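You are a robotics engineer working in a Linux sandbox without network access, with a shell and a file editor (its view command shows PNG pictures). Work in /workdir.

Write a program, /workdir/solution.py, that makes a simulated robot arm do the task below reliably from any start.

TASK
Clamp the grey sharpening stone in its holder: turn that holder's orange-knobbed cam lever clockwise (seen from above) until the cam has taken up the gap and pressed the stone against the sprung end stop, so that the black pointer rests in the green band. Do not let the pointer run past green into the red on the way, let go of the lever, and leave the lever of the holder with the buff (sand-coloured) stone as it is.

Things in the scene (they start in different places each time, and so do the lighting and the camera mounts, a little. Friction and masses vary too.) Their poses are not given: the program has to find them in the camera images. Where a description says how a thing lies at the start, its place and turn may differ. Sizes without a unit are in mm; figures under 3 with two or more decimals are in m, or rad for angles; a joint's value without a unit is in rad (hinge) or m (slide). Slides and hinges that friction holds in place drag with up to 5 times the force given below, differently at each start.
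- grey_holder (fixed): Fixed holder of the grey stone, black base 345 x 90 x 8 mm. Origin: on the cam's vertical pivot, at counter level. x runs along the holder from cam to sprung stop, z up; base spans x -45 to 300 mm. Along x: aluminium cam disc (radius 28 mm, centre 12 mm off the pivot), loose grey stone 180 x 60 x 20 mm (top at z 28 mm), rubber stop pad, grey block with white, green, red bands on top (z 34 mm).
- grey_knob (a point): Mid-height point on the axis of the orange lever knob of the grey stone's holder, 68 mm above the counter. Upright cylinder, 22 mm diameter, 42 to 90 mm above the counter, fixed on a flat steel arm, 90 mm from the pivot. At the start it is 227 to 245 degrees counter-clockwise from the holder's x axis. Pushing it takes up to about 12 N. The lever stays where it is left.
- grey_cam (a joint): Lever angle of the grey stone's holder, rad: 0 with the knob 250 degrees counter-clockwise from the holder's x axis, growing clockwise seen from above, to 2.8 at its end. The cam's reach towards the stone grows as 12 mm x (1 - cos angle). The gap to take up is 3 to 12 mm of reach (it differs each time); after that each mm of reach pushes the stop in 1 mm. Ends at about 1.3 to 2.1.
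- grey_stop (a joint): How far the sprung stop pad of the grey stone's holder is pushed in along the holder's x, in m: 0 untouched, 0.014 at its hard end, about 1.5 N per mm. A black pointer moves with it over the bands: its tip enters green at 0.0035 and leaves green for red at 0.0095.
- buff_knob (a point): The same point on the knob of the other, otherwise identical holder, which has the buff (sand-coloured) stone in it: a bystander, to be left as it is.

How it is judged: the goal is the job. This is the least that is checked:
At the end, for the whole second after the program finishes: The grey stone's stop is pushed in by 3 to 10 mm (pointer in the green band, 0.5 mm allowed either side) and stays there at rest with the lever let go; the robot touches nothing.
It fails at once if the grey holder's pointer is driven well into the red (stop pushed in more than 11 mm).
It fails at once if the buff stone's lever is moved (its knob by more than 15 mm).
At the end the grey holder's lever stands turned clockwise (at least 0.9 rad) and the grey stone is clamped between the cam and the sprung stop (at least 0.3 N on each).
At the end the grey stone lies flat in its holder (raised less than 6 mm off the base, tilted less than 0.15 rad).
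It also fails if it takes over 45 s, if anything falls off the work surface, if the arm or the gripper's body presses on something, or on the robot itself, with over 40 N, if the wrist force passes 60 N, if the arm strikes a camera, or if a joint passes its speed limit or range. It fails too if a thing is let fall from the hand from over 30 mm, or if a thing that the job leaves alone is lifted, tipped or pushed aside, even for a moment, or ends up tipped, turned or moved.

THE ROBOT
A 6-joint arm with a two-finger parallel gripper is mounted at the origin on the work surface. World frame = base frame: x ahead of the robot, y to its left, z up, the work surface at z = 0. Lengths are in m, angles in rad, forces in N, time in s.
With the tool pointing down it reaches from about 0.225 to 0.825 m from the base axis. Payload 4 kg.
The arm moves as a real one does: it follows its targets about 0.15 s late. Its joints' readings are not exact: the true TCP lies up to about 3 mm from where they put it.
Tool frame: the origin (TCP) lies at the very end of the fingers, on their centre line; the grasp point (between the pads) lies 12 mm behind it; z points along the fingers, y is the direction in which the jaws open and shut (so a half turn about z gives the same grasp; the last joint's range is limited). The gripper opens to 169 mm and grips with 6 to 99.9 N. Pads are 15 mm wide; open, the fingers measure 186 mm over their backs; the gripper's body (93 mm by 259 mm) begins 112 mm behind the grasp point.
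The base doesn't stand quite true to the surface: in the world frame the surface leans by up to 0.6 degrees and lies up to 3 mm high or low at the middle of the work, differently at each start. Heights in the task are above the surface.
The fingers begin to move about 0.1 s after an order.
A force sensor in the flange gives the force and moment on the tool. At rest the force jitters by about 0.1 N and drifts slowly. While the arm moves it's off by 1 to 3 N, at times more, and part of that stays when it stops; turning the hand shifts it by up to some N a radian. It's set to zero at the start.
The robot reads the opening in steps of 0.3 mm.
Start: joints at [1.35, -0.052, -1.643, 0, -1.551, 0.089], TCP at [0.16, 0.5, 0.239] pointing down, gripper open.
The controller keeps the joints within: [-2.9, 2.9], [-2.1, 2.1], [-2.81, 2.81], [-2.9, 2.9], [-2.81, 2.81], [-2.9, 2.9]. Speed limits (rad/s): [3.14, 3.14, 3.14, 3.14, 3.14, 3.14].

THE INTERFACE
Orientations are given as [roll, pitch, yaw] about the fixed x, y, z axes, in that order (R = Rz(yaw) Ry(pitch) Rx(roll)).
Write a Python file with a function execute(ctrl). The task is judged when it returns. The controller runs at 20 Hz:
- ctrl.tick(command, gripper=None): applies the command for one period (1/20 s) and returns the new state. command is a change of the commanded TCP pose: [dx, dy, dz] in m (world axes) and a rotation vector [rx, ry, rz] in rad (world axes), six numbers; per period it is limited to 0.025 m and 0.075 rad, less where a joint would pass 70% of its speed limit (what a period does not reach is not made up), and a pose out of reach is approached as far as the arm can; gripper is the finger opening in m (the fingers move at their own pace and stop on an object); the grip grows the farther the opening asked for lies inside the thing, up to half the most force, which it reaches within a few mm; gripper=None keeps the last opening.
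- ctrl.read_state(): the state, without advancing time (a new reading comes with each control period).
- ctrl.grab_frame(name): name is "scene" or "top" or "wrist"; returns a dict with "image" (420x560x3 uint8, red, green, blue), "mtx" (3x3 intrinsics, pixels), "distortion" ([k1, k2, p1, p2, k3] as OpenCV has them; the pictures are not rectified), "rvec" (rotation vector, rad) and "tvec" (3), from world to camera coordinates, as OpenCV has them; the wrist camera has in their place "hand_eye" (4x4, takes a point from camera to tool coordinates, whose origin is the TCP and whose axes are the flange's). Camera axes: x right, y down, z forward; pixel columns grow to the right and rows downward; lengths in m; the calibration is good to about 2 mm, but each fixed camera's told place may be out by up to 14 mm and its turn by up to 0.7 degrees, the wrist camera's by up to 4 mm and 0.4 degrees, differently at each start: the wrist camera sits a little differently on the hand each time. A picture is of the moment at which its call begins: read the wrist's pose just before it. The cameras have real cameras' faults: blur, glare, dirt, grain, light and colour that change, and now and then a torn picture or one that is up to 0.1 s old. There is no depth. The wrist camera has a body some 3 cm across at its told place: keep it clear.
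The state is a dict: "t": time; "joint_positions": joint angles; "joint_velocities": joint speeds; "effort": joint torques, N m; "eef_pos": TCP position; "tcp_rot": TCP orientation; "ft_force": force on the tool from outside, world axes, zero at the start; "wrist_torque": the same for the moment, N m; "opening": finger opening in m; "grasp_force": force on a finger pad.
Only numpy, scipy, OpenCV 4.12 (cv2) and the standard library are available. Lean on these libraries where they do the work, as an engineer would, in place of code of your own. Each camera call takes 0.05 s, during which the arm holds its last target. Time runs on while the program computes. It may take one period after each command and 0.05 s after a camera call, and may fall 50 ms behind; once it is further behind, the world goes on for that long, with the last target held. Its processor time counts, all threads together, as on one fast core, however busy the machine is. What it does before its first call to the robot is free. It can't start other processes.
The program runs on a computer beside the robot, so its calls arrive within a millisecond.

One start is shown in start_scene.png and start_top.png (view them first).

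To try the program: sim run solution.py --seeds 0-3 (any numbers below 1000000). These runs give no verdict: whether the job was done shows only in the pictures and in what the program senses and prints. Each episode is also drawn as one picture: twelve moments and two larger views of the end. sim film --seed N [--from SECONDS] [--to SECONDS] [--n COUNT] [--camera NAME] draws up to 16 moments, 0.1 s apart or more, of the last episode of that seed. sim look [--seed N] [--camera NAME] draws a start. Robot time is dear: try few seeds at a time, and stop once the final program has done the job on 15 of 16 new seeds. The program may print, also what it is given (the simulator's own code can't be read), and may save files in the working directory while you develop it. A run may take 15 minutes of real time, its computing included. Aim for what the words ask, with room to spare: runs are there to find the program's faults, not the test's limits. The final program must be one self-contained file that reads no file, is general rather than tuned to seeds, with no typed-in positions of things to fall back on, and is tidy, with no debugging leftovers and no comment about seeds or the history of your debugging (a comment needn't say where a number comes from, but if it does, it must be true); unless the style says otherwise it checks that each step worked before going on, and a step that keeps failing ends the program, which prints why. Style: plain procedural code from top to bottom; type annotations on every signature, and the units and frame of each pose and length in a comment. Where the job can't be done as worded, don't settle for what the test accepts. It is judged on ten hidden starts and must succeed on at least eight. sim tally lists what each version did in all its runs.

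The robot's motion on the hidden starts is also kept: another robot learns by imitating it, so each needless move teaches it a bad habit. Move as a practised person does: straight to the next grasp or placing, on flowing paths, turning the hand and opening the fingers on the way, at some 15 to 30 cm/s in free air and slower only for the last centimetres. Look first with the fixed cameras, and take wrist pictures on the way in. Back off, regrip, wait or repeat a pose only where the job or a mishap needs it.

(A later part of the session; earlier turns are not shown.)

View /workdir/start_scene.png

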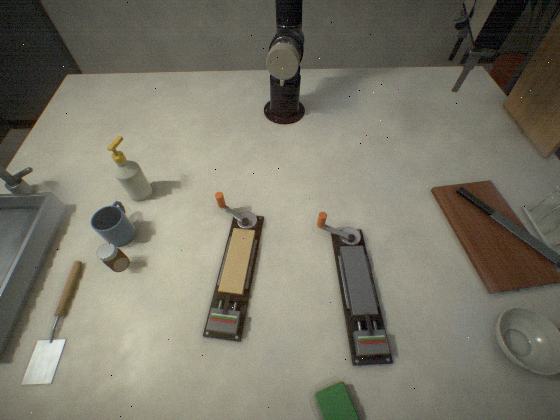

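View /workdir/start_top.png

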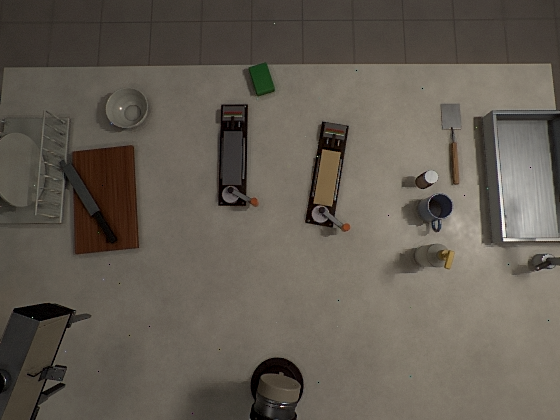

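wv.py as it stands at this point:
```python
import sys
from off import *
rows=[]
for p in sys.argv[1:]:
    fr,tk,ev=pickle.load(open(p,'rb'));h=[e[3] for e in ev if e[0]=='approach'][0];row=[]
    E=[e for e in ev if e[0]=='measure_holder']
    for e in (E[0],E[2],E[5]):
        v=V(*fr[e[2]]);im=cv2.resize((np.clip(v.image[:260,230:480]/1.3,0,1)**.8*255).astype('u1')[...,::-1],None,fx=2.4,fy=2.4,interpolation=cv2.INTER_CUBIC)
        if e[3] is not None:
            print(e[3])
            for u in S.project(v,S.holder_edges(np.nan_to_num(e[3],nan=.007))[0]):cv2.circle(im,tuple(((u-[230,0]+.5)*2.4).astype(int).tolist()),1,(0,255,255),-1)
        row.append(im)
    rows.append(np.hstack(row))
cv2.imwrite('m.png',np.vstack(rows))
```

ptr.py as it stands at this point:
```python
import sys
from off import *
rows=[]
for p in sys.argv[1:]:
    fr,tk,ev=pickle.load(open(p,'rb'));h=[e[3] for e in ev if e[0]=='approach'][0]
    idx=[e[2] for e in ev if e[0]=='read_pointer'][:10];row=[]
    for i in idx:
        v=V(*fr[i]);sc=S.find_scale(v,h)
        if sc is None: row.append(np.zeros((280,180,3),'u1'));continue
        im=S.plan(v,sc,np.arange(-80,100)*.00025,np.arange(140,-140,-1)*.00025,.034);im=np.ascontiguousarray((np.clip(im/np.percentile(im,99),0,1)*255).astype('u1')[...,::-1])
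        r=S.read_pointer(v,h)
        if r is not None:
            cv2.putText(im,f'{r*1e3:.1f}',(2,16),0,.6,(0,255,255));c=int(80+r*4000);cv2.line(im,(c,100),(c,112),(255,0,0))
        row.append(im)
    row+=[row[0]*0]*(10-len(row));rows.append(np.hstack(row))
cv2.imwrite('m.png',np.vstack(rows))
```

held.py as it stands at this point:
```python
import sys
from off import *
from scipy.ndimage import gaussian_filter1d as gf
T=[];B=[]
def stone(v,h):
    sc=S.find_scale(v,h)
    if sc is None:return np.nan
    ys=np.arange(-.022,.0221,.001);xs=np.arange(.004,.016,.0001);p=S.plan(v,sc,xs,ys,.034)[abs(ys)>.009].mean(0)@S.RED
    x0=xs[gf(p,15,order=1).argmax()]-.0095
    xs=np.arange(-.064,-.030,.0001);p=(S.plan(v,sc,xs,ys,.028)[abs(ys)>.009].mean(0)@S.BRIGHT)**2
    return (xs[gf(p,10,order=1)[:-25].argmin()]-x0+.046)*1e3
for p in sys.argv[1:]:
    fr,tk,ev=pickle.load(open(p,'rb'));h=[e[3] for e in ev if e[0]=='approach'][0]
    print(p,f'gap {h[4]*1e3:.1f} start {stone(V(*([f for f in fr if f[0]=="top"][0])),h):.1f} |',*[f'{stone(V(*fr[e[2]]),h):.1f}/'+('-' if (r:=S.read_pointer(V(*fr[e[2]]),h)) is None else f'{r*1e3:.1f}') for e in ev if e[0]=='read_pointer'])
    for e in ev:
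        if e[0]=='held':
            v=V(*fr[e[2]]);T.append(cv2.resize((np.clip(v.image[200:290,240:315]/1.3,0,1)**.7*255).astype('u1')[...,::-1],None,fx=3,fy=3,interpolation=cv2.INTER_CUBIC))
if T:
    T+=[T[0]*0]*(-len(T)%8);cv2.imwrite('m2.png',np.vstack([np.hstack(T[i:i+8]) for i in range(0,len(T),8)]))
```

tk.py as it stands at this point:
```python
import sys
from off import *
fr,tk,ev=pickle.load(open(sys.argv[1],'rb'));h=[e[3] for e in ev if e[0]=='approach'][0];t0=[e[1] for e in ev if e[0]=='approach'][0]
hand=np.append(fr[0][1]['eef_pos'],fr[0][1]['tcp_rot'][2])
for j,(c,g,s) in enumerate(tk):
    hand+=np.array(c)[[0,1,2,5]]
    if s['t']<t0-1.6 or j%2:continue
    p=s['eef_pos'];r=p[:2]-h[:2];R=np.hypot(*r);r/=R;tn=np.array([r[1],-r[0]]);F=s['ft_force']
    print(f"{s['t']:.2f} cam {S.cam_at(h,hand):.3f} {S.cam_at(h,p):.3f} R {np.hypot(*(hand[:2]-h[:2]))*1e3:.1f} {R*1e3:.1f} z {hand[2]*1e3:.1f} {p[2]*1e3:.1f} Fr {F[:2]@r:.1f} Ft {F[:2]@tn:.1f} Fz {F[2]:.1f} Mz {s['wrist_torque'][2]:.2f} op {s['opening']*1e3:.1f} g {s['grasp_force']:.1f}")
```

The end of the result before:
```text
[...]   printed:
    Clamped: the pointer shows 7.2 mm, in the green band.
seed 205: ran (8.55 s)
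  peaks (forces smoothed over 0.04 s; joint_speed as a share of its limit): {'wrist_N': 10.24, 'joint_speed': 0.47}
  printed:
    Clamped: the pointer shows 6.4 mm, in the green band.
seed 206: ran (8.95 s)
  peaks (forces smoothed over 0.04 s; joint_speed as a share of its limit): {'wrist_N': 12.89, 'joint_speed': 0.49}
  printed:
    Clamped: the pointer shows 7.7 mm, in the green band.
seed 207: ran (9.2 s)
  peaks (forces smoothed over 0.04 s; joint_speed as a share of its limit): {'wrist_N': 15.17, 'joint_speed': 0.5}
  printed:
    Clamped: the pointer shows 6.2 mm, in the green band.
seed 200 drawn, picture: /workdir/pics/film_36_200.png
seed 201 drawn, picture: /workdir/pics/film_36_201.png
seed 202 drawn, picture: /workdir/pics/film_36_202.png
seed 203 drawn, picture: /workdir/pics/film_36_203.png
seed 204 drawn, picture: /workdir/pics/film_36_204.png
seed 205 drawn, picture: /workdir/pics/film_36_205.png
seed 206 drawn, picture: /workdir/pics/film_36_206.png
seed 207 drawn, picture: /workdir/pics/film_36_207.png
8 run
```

```bash
cd /workdir; cat > ends.py <<'E'
import cv2,numpy as np,sys
T=[]
for f in sys.argv[1:]:
    im=cv2.imread(f);a=im[675:975,0:450];b=im[720:1020,680:1130];t=np.hstack([a,b]).copy();cv2.putText(t,f[-7:-4],(380,290),0,.8,(0,255,255),2);T.append(t)
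cv2.imwrite('m.png',np.vstack([np.hstack(T[i:i+2]) for i in range(0,len(T),2)]))
E
python3 ends.py pics/film_36_20?.png; sim film --seed 202 --from 5 --to 8 --n 6 --camera scene
```

View /workdir/m.png

```text
picture: /workdir/pics/part_0_202.png
```

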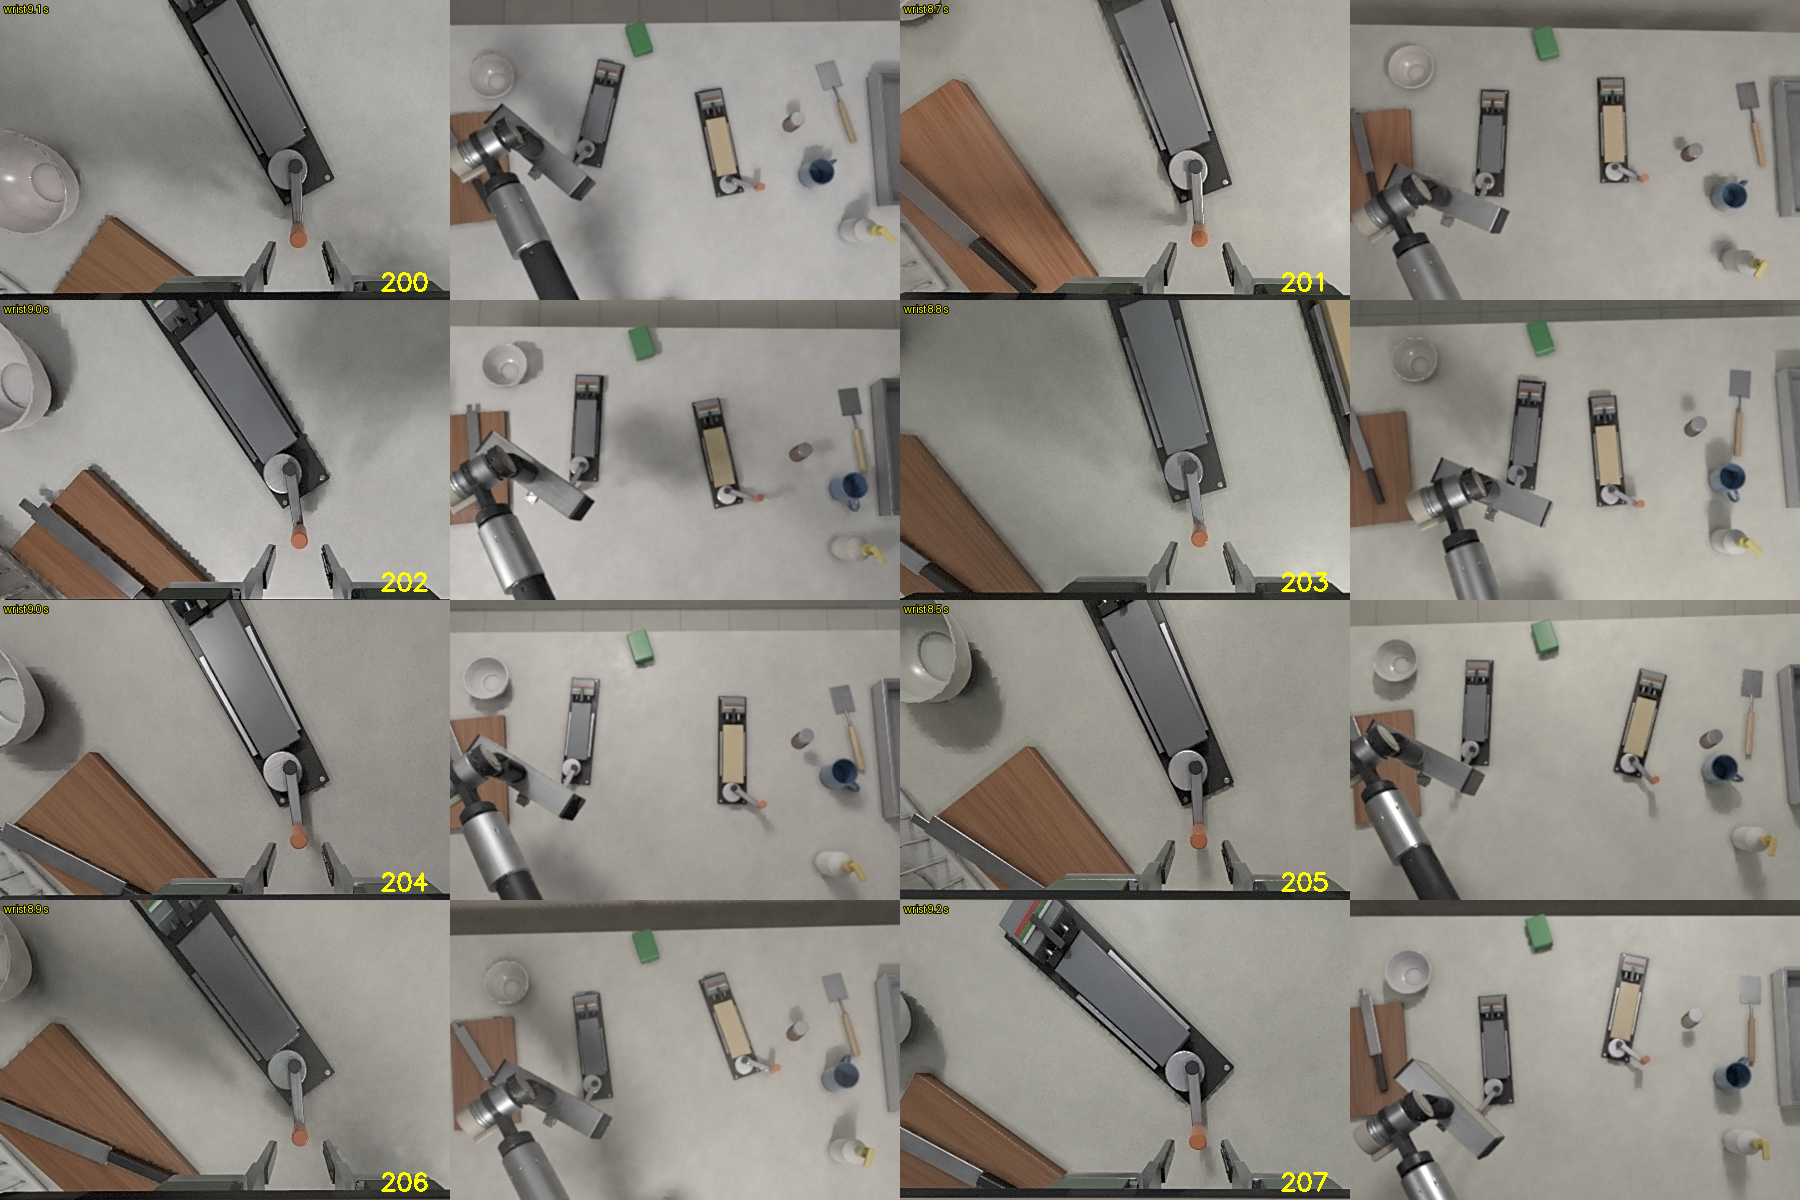

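```bash
cd /workdir; sim run solution.py --seeds 208-215 | grep -v drawn; python3 ends.py pics/film_*_20[89].png pics/film_*_21?.png; cat > zoom.py <<'E'
import cv2,numpy as np,glob
T=[]
for f in sorted(glob.glob('pics/film_*_2[01]?.png'),key=lambda f:f[-7:]):
    im=cv2.imread(f);t=im[675:1125,600:].astype('f4')
    red=cv2.GaussianBlur(t[...,2]-t[...,1],(0,0),1);d=cv2.blur(red,(15,3))-cv2.blur(red,(15,15))
    g=cv2.blur(t[...,1]-t[...,2],(13,3));sc=np.minimum(d,3*np.roll(g,-2,0)+8);sc[:60]=0;sc[190:]=0;sc[:,:170]=0;sc[:,440:]=0
    row=[]
    for _ in range(2):
        y,x=np.unravel_index(sc.argmax(),sc.shape);sc[:,max(x-40,0):x+40]=0
        row.append((x,cv2.resize(im[675+y-9:675+y+15,600+x-14:600+x+14],None,fx=8,fy=8,interpolation=cv2.INTER_CUBIC)))
    r=np.hstack([a for _,a in sorted(row,key=lambda a:a[0])]);r=np.clip(r*1.5,0,255).astype('u1');cv2.putText(r,f[-7:-4],(2,20),0,.7,(0,255,255),2);T.append(r)
cv2.imwrite('m2.png',np.vstack([np.hstack(T[i:i+4]) for i in range(0,16,4)]))
E
python3 zoom.py
```

View /workdir/m.png

View /workdir/m2.png

```text
seed 208: ran (11.0 s)
  peaks (forces smoothed over 0.04 s; joint_speed as a share of its limit): {'wrist_N': 23.84, 'joint_speed': 0.46}
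  printed:
    Stopped: the pointer will not settle in mid-green (it shows 0.7 mm).
seed 209: ran (9.5 s)
  peaks (forces smoothed over 0.04 s; joint_speed as a share of its limit): {'wrist_N': 13.1, 'joint_speed': 0.48}
  printed:
    Clamped: the pointer shows 6.3 mm, in the green band.
seed 210: ran (10.6 s)
  peaks (forces smoothed over 0.04 s; joint_speed as a share of its limit): {'wrist_N': 15.42, 'joint_speed': 0.45}
  printed:
    Clamped: the pointer shows 5.7 mm, in the green band.
seed 211: ran (9.7 s)
  peaks (forces smoothed over 0.04 s; joint_speed as a share of its limit): {'wrist_N': 22.46, 'joint_speed': 0.48}
  printed:
    Clamped: the pointer shows 7.3 mm, in the green band.
seed 212: ran (10.25 s)
  peaks (forces smoothed over 0.04 s; joint_speed as a share of its limit): {'wrist_N': 9.73, 'joint_speed': 0.49}
  printed:
    Clamped: the pointer shows 6.8 mm, in the green band.
seed 213: ran (9.7 s)
  peaks (forces smoothed over 0.04 s; joint_speed as a share of its limit): {'wrist_N': 13.22, 'joint_speed': 0.48}
  printed:
    Clamped: the pointer shows 6.8 mm, in the green band.
seed 214: ran (9.0 s)
  peaks (forces smoothed over 0.04 s; joint_speed as a share of its limit): {'wrist_N': 23.16, 'joint_speed': 0.49}
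  printed:
    Clamped: the pointer shows 7.2 mm, in the green band.
seed 215: ran (8.95 s)
  peaks (forces smoothed over 0.04 s; joint_speed as a share of its limit): {'wrist_N': 13.72, 'joint_speed': 0.44}
  printed:
    Clamped: the pointer shows 6.2 mm, in the green band.
8 run
```

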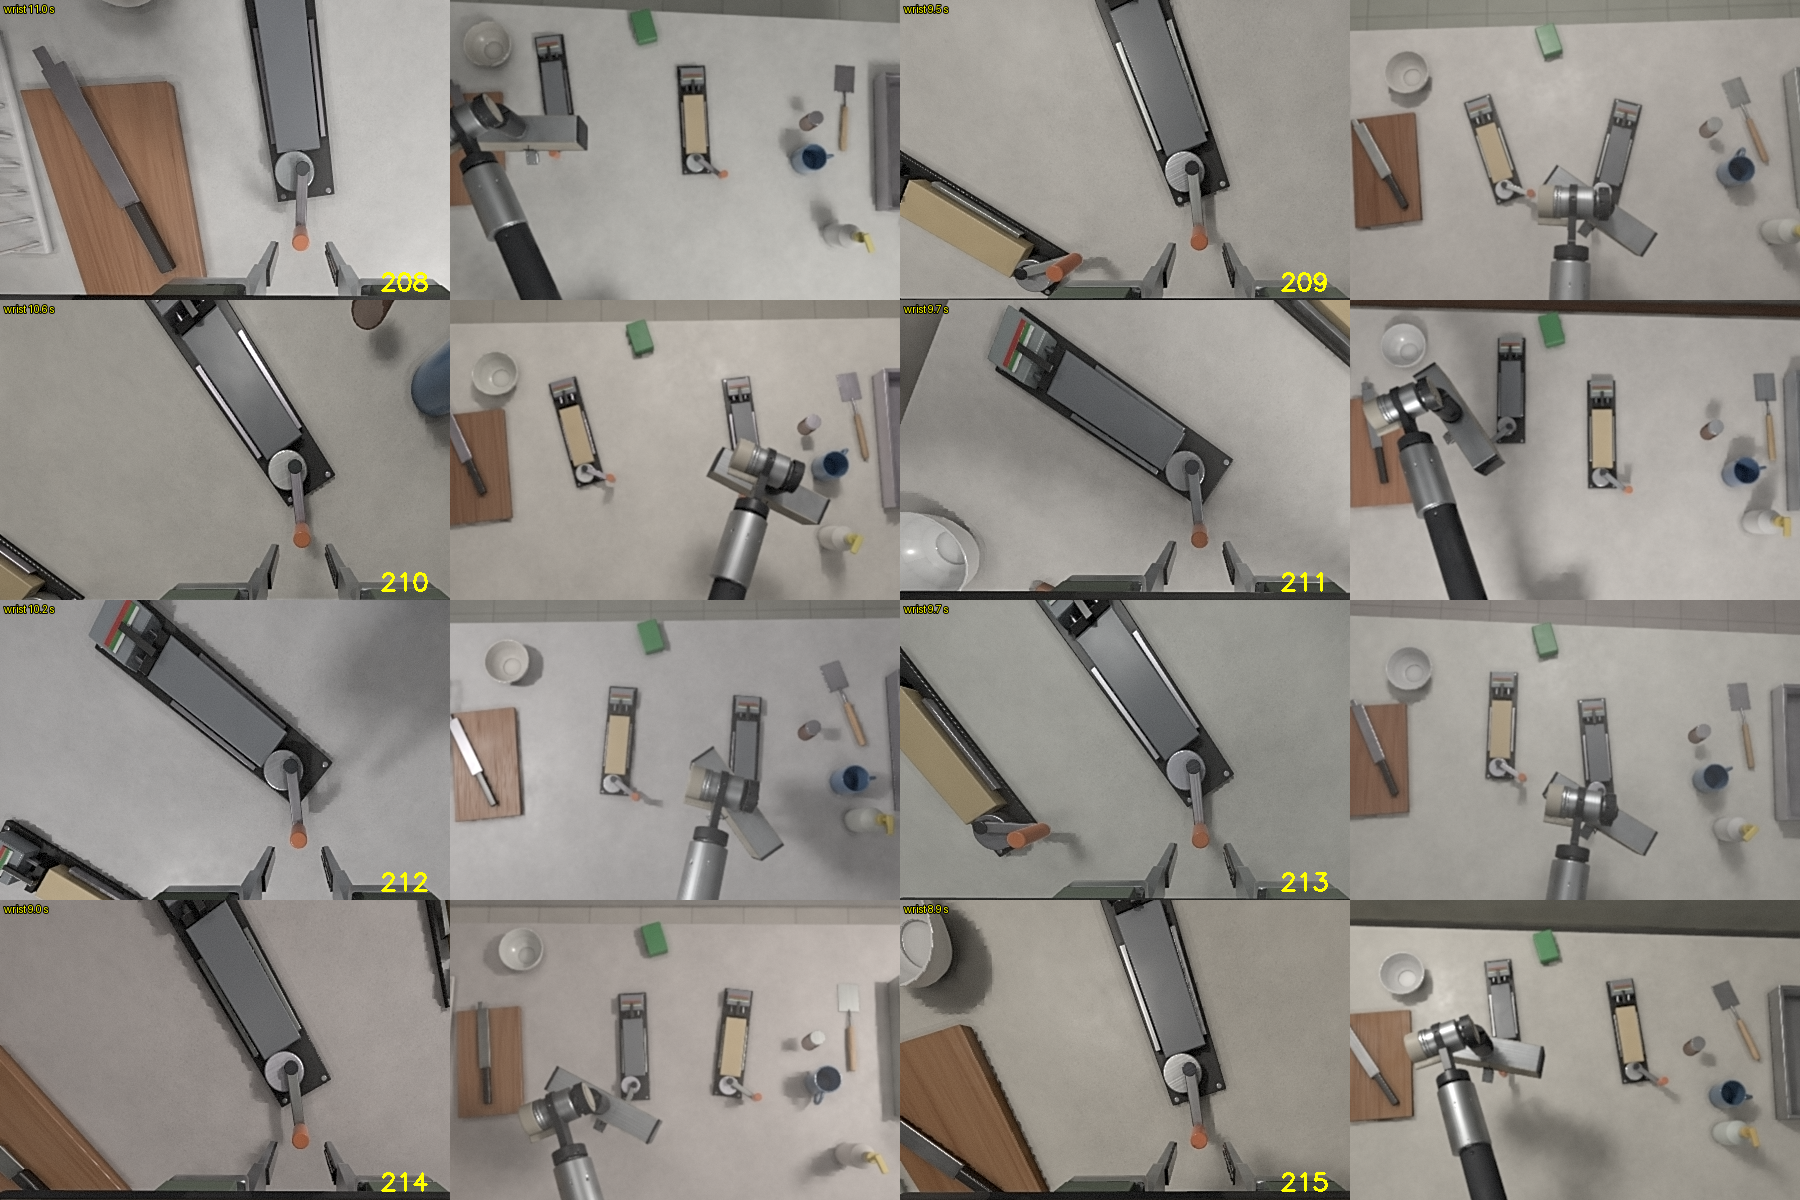

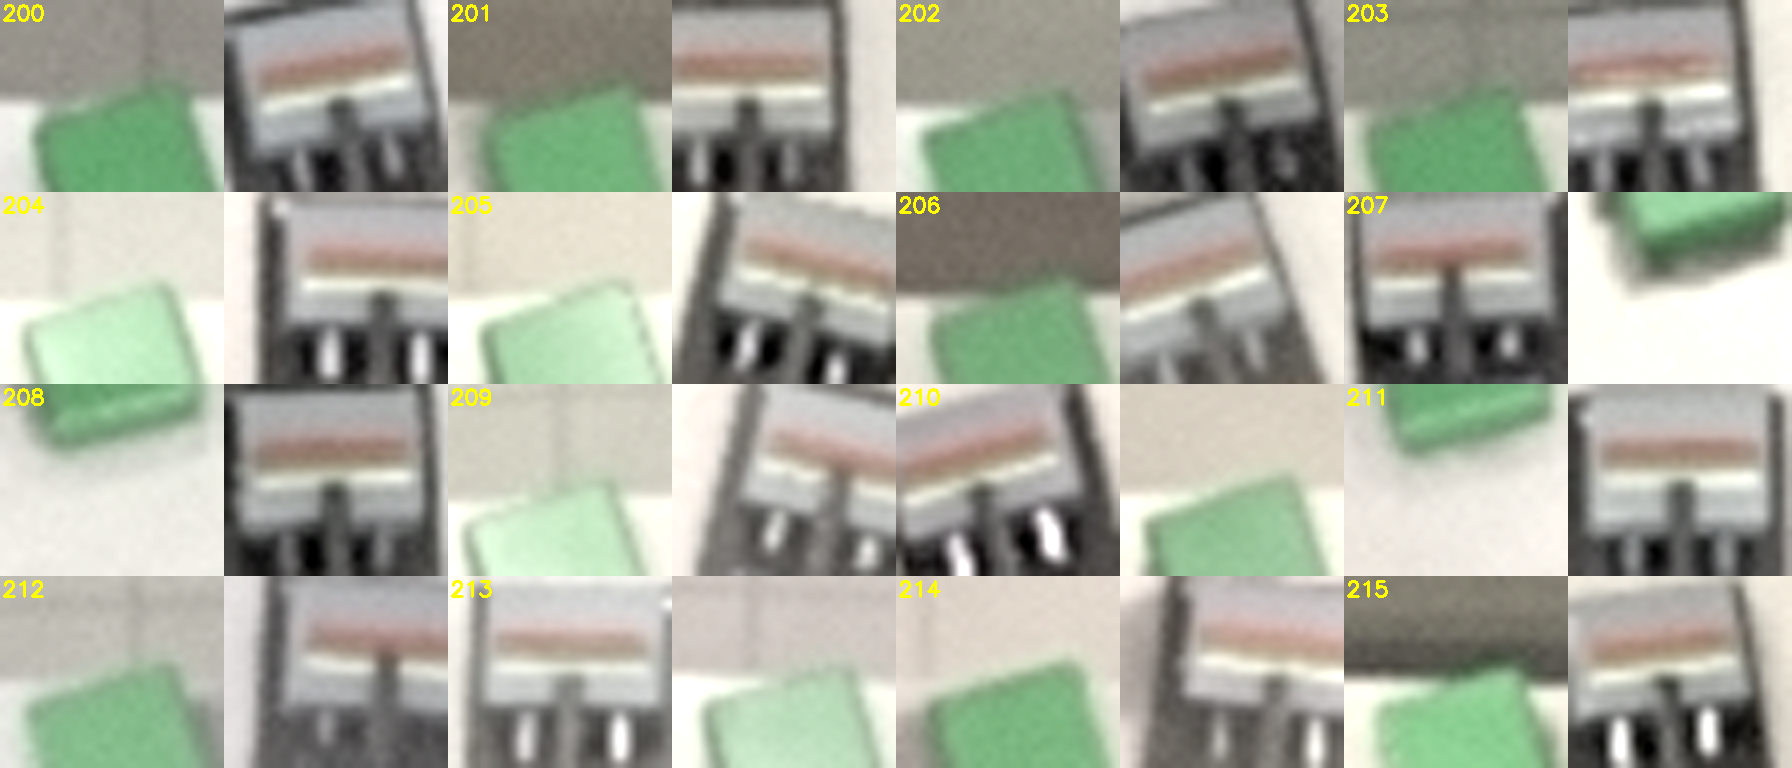

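```bash
cd /workdir; cat solution.py devtail.py > dev.py; sim run dev.py --seeds 208; f=$(ls -t d/r_* | head -1); python3 wv.py $f; cp m.png m2.png; python3 ptr.py $f; python3 held.py $f >/dev/null; python3 wv.py $f >/dev/null; cp m.png m2.png; python3 ptr.py $f; python3 tk.py $f | tail -60
```

View /workdir/m.png

View /workdir/m2.png

```text
seed 208: ran (11.0 s)
  peaks (forces smoothed over 0.04 s; joint_speed as a share of its limit): {'wrist_N': 23.89, 'joint_speed': 0.46}
  printed:
    Stopped: the pointer will not settle in mid-green (it shows 0.8 mm).
    holder [0.6583 0.2913 0.1866 0.3228 0.0046 0.0173 0.0068] gaps 5.2 4.4 4.4 4.4 3.8 4.9 4.8 4.8
    pred>read -0.8>-1.2 0.5>-0.2 1.6>0.2 2.7>0.6 3.9>0.8 5.1>0.8 6.4>0.8 6.5>0.8 6.8>0.8 7.8>9.2 8.7>9.8 8.8>9.8 8.8>9.8 8.8>9.8 8.5>9.8 7.3>0.8 6.1>0.8 5.5>0.8 5.5>0.8 5.5>0.8 5.5>0.8
    find_grey_holder@0.05 approach@4.00 grip_knob@4.05 swing_lever@6.00 swing_lever@6.70 swing_lever@8.00 swing_lever@8.25 held@0.00 let_go@9.70
    r_0.0606_0.5003
seed 208 drawn, picture: /workdir/pics/film_45_208.png
1 run
[0.6588 0.2919 0.1853 0.3233 0.0052 0.0175 0.0079]
[0.6588 0.2919 0.1868 0.3217 0.0044 0.0172 0.0086]
[0.6584 0.2915 0.1866 0.3221 0.0049 0.0175 0.0068]
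2.45 cam 0.343 0.418 R 91.4 94.6 z 217.9 232.0 Fr -0.2 Ft 0.8 Fz 0.5 Mz -0.01 op 49.9 g 0.0
2.60 cam 0.331 0.330 R 90.3 90.7 z 198.9 222.2 Fr 0.7 Ft -0.0 Fz 1.4 Mz -0.00 op 49.9 g 0.0
2.75 cam 0.326 0.307 R 89.8 89.0 z 176.7 204.5 Fr 0.2 Ft 0.2 Fz 1.3 Mz -0.01 op 49.9 g 0.0
2.90 cam 0.325 0.309 R 89.6 88.5 z 154.2 181.9 Fr 0.7 Ft 0.2 Fz 0.9 Mz -0.01 op 49.9 g 0.0
3.05 cam 0.324 0.319 R 89.5 87.5 z 131.7 159.1 Fr -0.6 Ft 2.2 Fz 0.1 Mz 0.00 op 49.9 g 0.0
3.20 cam 0.324 0.312 R 89.6 88.2 z 109.7 136.6 Fr -0.2 Ft 0.5 Fz 1.5 Mz -0.00 op 49.9 g 0.0
3.35 cam 0.324 0.305 R 89.7 88.6 z 90.8 114.6 Fr 0.4 Ft -0.6 Fz 0.8 Mz -0.00 op 49.9 g 0.0
3.50 cam 0.323 0.303 R 89.9 89.2 z 76.7 95.2 Fr -0.4 Ft 0.5 Fz 0.7 Mz 0.00 op 49.9 g 0.0
3.60 cam 0.323 0.300 R 89.9 89.2 z 70.5 84.0 Fr 0.3 Ft 0.7 Fz -0.5 Mz -0.02 op 49.9 g 0.0
3.70 cam 0.323 0.299 R 90.0 89.3 z 66.5 74.9 Fr 0.4 Ft 0.6 Fz 0.2 Mz -0.00 op 49.9 g 0.0
3.80 cam 0.323 0.299 R 90.0 89.4 z 64.6 69.8 Fr -0.2 Ft 0.4 Fz -0.0 Mz -0.01 op 49.9 g 0.0
3.90 cam 0.323 0.298 R 90.0 89.4 z 64.0 67.1 Fr -0.0 Ft -0.1 Fz -0.2 Mz -0.00 op 44.4 g 0.0
4.00 cam 0.323 0.320 R 90.0 89.8 z 64.0 66.0 Fr 1.4 Ft 8.2 Fz 4.5 Mz -0.20 op 26.0 g 3.0
4.10 cam 0.330 0.340 R 90.0 89.8 z 64.1 65.8 Fr 1.4 Ft 11.5 Fz 10.8 Mz -0.03 op 22.2 g 5.6
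4.20 cam 0.368 0.342 R 90.0 89.7 z 64.3 65.8 Fr 1.3 Ft 5.8 Fz 11.6 Mz 0.12 op 21.6 g 13.5
4.30 cam 0.435 0.342 R 90.0 89.5 z 64.5 65.8 Fr -0.1 Ft 0.1 Fz 6.7 Mz 0.30 op 21.6 g 13.8
4.40 cam 0.533 0.341 R 90.0 88.9 z 64.7 65.8 Fr -4.1 Ft -7.0 Fz 0.6 Mz 0.34 op 21.6 g 14.2
4.50 cam 0.658 0.385 R 90.0 88.5 z 64.7 65.8 Fr -5.1 Ft -8.5 Fz -0.1 Mz 0.33 op 21.6 g 15.0
4.60 cam 0.788 0.491 R 90.0 88.6 z 64.7 65.8 Fr -0.9 Ft -8.4 Fz 0.9 Mz 0.28 op 21.6 g 15.1
4.70 cam 0.909 0.606 R 90.0 88.6 z 64.7 65.8 Fr 2.6 Ft -9.0 Fz 3.0 Mz 0.23 op 21.6 g 15.5
4.80 cam 1.007 0.719 R 90.0 88.8 z 64.7 65.8 Fr 2.4 Ft -9.2 Fz 3.0 Mz 0.20 op 21.6 g 15.8
4.90 cam 1.078 0.823 R 90.0 88.9 z 64.8 65.9 Fr 5.0 Ft -9.1 Fz 5.9 Mz 0.16 op 21.6 g 16.0
5.05 cam 1.160 0.926 R 90.0 89.0 z 64.9 65.9 Fr 5.5 Ft -9.4 Fz 6.5 Mz 0.15 op 21.6 g 16.3
5.20 cam 1.243 1.014 R 90.0 89.2 z 65.1 65.8 Fr 4.2 Ft -8.1 Fz 7.4 Mz 0.15 op 21.6 g 16.5
5.30 cam 1.298 1.067 R 90.0 89.2 z 65.2 65.9 Fr 6.2 Ft -9.0 Fz 6.4 Mz 0.17 op 21.9 g 16.7
5.45 cam 1.380 1.143 R 90.0 89.3 z 65.4 65.9 Fr 7.6 Ft -10.1 Fz 8.0 Mz 0.14 op 21.9 g 17.2
5.60 cam 1.463 1.225 R 90.0 89.4 z 65.5 65.9 Fr 10.0 Ft -9.6 Fz 10.2 Mz 0.09 op 21.9 g 17.7
5.70 cam 1.518 1.277 R 90.0 89.3 z 65.7 65.9 Fr 11.7 Ft -10.0 Fz 10.1 Mz 0.08 op 21.9 g 18.2
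5.85 cam 1.598 1.352 R 90.0 89.4 z 65.9 65.9 Fr 13.4 Ft -11.1 Fz 11.8 Mz 0.05 op 21.9 g 19.0
6.00 cam 1.658 1.435 R 90.0 89.4 z 66.2 65.9 Fr 14.6 Ft -12.6 Fz 11.7 Mz -0.09 op 21.9 g 19.3
6.10 cam 1.658 1.475 R 90.0 89.5 z 66.2 65.9 Fr 15.4 Ft -11.5 Fz 12.4 Mz -0.10 op 21.9 g 19.4
6.30 cam 1.666 1.502 R 90.0 89.5 z 66.3 65.9 Fr 14.6 Ft -12.8 Fz 12.6 Mz -0.08 op 21.9 g 19.4
6.40 cam 1.703 1.509 R 90.0 89.5 z 66.5 66.0 Fr 15.2 Ft -13.0 Fz 12.3 Mz -0.07 op 21.9 g 19.6
6.55 cam 1.786 1.557 R 90.0 89.5 z 66.8 66.0 Fr 16.0 Ft -12.7 Fz 11.1 Mz -0.14 op 21.9 g 19.4
6.65 cam 1.836 1.609 R 90.0 89.5 z 67.0 65.9 Fr 15.8 Ft -14.0 Fz 12.1 Mz -0.17 op 21.9 g 19.5
6.80 cam 1.836 1.678 R 90.0 89.6 z 67.0 66.0 Fr 14.7 Ft -15.2 Fz 11.7 Mz -0.26 op 21.9 g 19.4
7.00 cam 1.828 1.691 R 90.0 89.6 z 67.1 66.0 Fr 14.3 Ft -15.5 Fz 11.9 Mz -0.24 op 21.9 g 19.4
7.10 cam 1.791 1.692 R 90.0 89.6 z 67.4 66.0 Fr 14.8 Ft -15.2 Fz 11.7 Mz -0.28 op 21.9 g 19.4
7.25 cam 1.708 1.692 R 90.0 90.0 z 67.6 66.0 Fr 10.9 Ft -6.3 Fz 5.2 Mz -0.37 op 21.9 g 16.7
7.35 cam 1.653 1.693 R 90.0 89.6 z 67.6 66.0 Fr 4.8 Ft 0.9 Fz -0.2 Mz -0.34 op 21.6 g 14.6
7.50 cam 1.571 1.689 R 90.0 88.8 z 67.6 66.1 Fr 4.7 Ft 9.3 Fz -3.1 Mz -0.30 op 21.6 g 13.6
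7.65 cam 1.488 1.610 R 90.0 88.8 z 67.6 66.0 Fr 3.7 Ft 9.5 Fz -3.2 Mz -0.31 op 21.6 g 13.7
7.75 cam 1.435 1.562 R 90.0 88.7 z 67.5 66.0 Fr 2.6 Ft 10.7 Fz -3.9 Mz -0.33 op 21.6 g 13.7
7.90 cam 1.376 1.489 R 90.0 88.6 z 67.4 66.0 Fr 2.3 Ft 11.8 Fz -3.9 Mz -0.31 op 21.6 g 13.6
8.05 cam 1.361 1.429 R 90.0 88.7 z 67.4 66.0 Fr 2.9 Ft 10.6 Fz -2.5 Mz -0.24 op 21.6 g 13.6
8.15 cam 1.361 1.415 R 90.0 88.6 z 67.4 66.0 Fr 2.5 Ft 10.8 Fz -2.8 Mz -0.26 op 21.6 g 13.6
8.35 cam 1.361 1.411 R 90.0 88.7 z 67.4 65.9 Fr 2.1 Ft 10.7 Fz -3.0 Mz -0.27 op 21.6 g 13.6
8.60 cam 1.410 1.410 R 88.6 88.6 z 65.9 65.9 Fr 1.7 Ft 10.6 Fz -2.8 Mz -0.27 op 21.6 g 13.6
8.70 cam 1.410 1.395 R 88.6 88.6 z 65.9 65.5 Fr 1.8 Ft 1.5 Fz 0.3 Mz -0.04 op 27.1 g 0.0
8.80 cam 1.410 1.376 R 88.6 88.0 z 66.1 65.4 Fr 2.2 Ft 1.9 Fz 0.2 Mz -0.03 op 45.5 g 0.0
8.90 cam 1.410 1.379 R 88.6 86.5 z 68.5 66.3 Fr 2.2 Ft 2.3 Fz 0.1 Mz -0.05 op 49.3 g 0.0
9.00 cam 1.410 1.386 R 88.6 85.9 z 75.9 68.0 Fr 2.5 Ft 2.1 Fz -0.0 Mz -0.05 op 49.9 g 0.0
9.10 cam 1.410 1.391 R 88.6 86.7 z 88.2 72.8 Fr 2.5 Ft 1.5 Fz -2.1 Mz -0.05 op 49.9 g 0.0
9.20 cam 1.410 1.401 R 88.6 86.9 z 102.7 83.6 Fr 2.6 Ft 1.6 Fz -0.6 Mz -0.04 op 49.9 g 0.0
9.30 cam 1.410 1.416 R 88.6 86.9 z 115.1 97.8 Fr 2.5 Ft 2.4 Fz 0.0 Mz -0.04 op 49.9 g 0.0
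9.40 cam 1.410 1.419 R 88.6 86.5 z 122.5 111.3 Fr 2.2 Ft 1.7 Fz 1.2 Mz -0.04 op 49.9 g 0.0
9.50 cam 1.410 1.420 R 88.6 86.4 z 124.9 120.6 Fr 2.1 Ft 2.0 Fz 0.9 Mz -0.04 op 49.9 g 0.0
9.60 cam 1.410 1.419 R 88.6 86.6 z 125.0 125.0 Fr 2.1 Ft 1.8 Fz 0.9 Mz -0.04 op 49.9 g 0.0
9.70 cam 1.410 1.416 R 88.6 86.9 z 125.0 125.9 Fr 2.5 Ft 1.6 Fz -0.0 Mz -0.04 op 49.9 g 0.0
```

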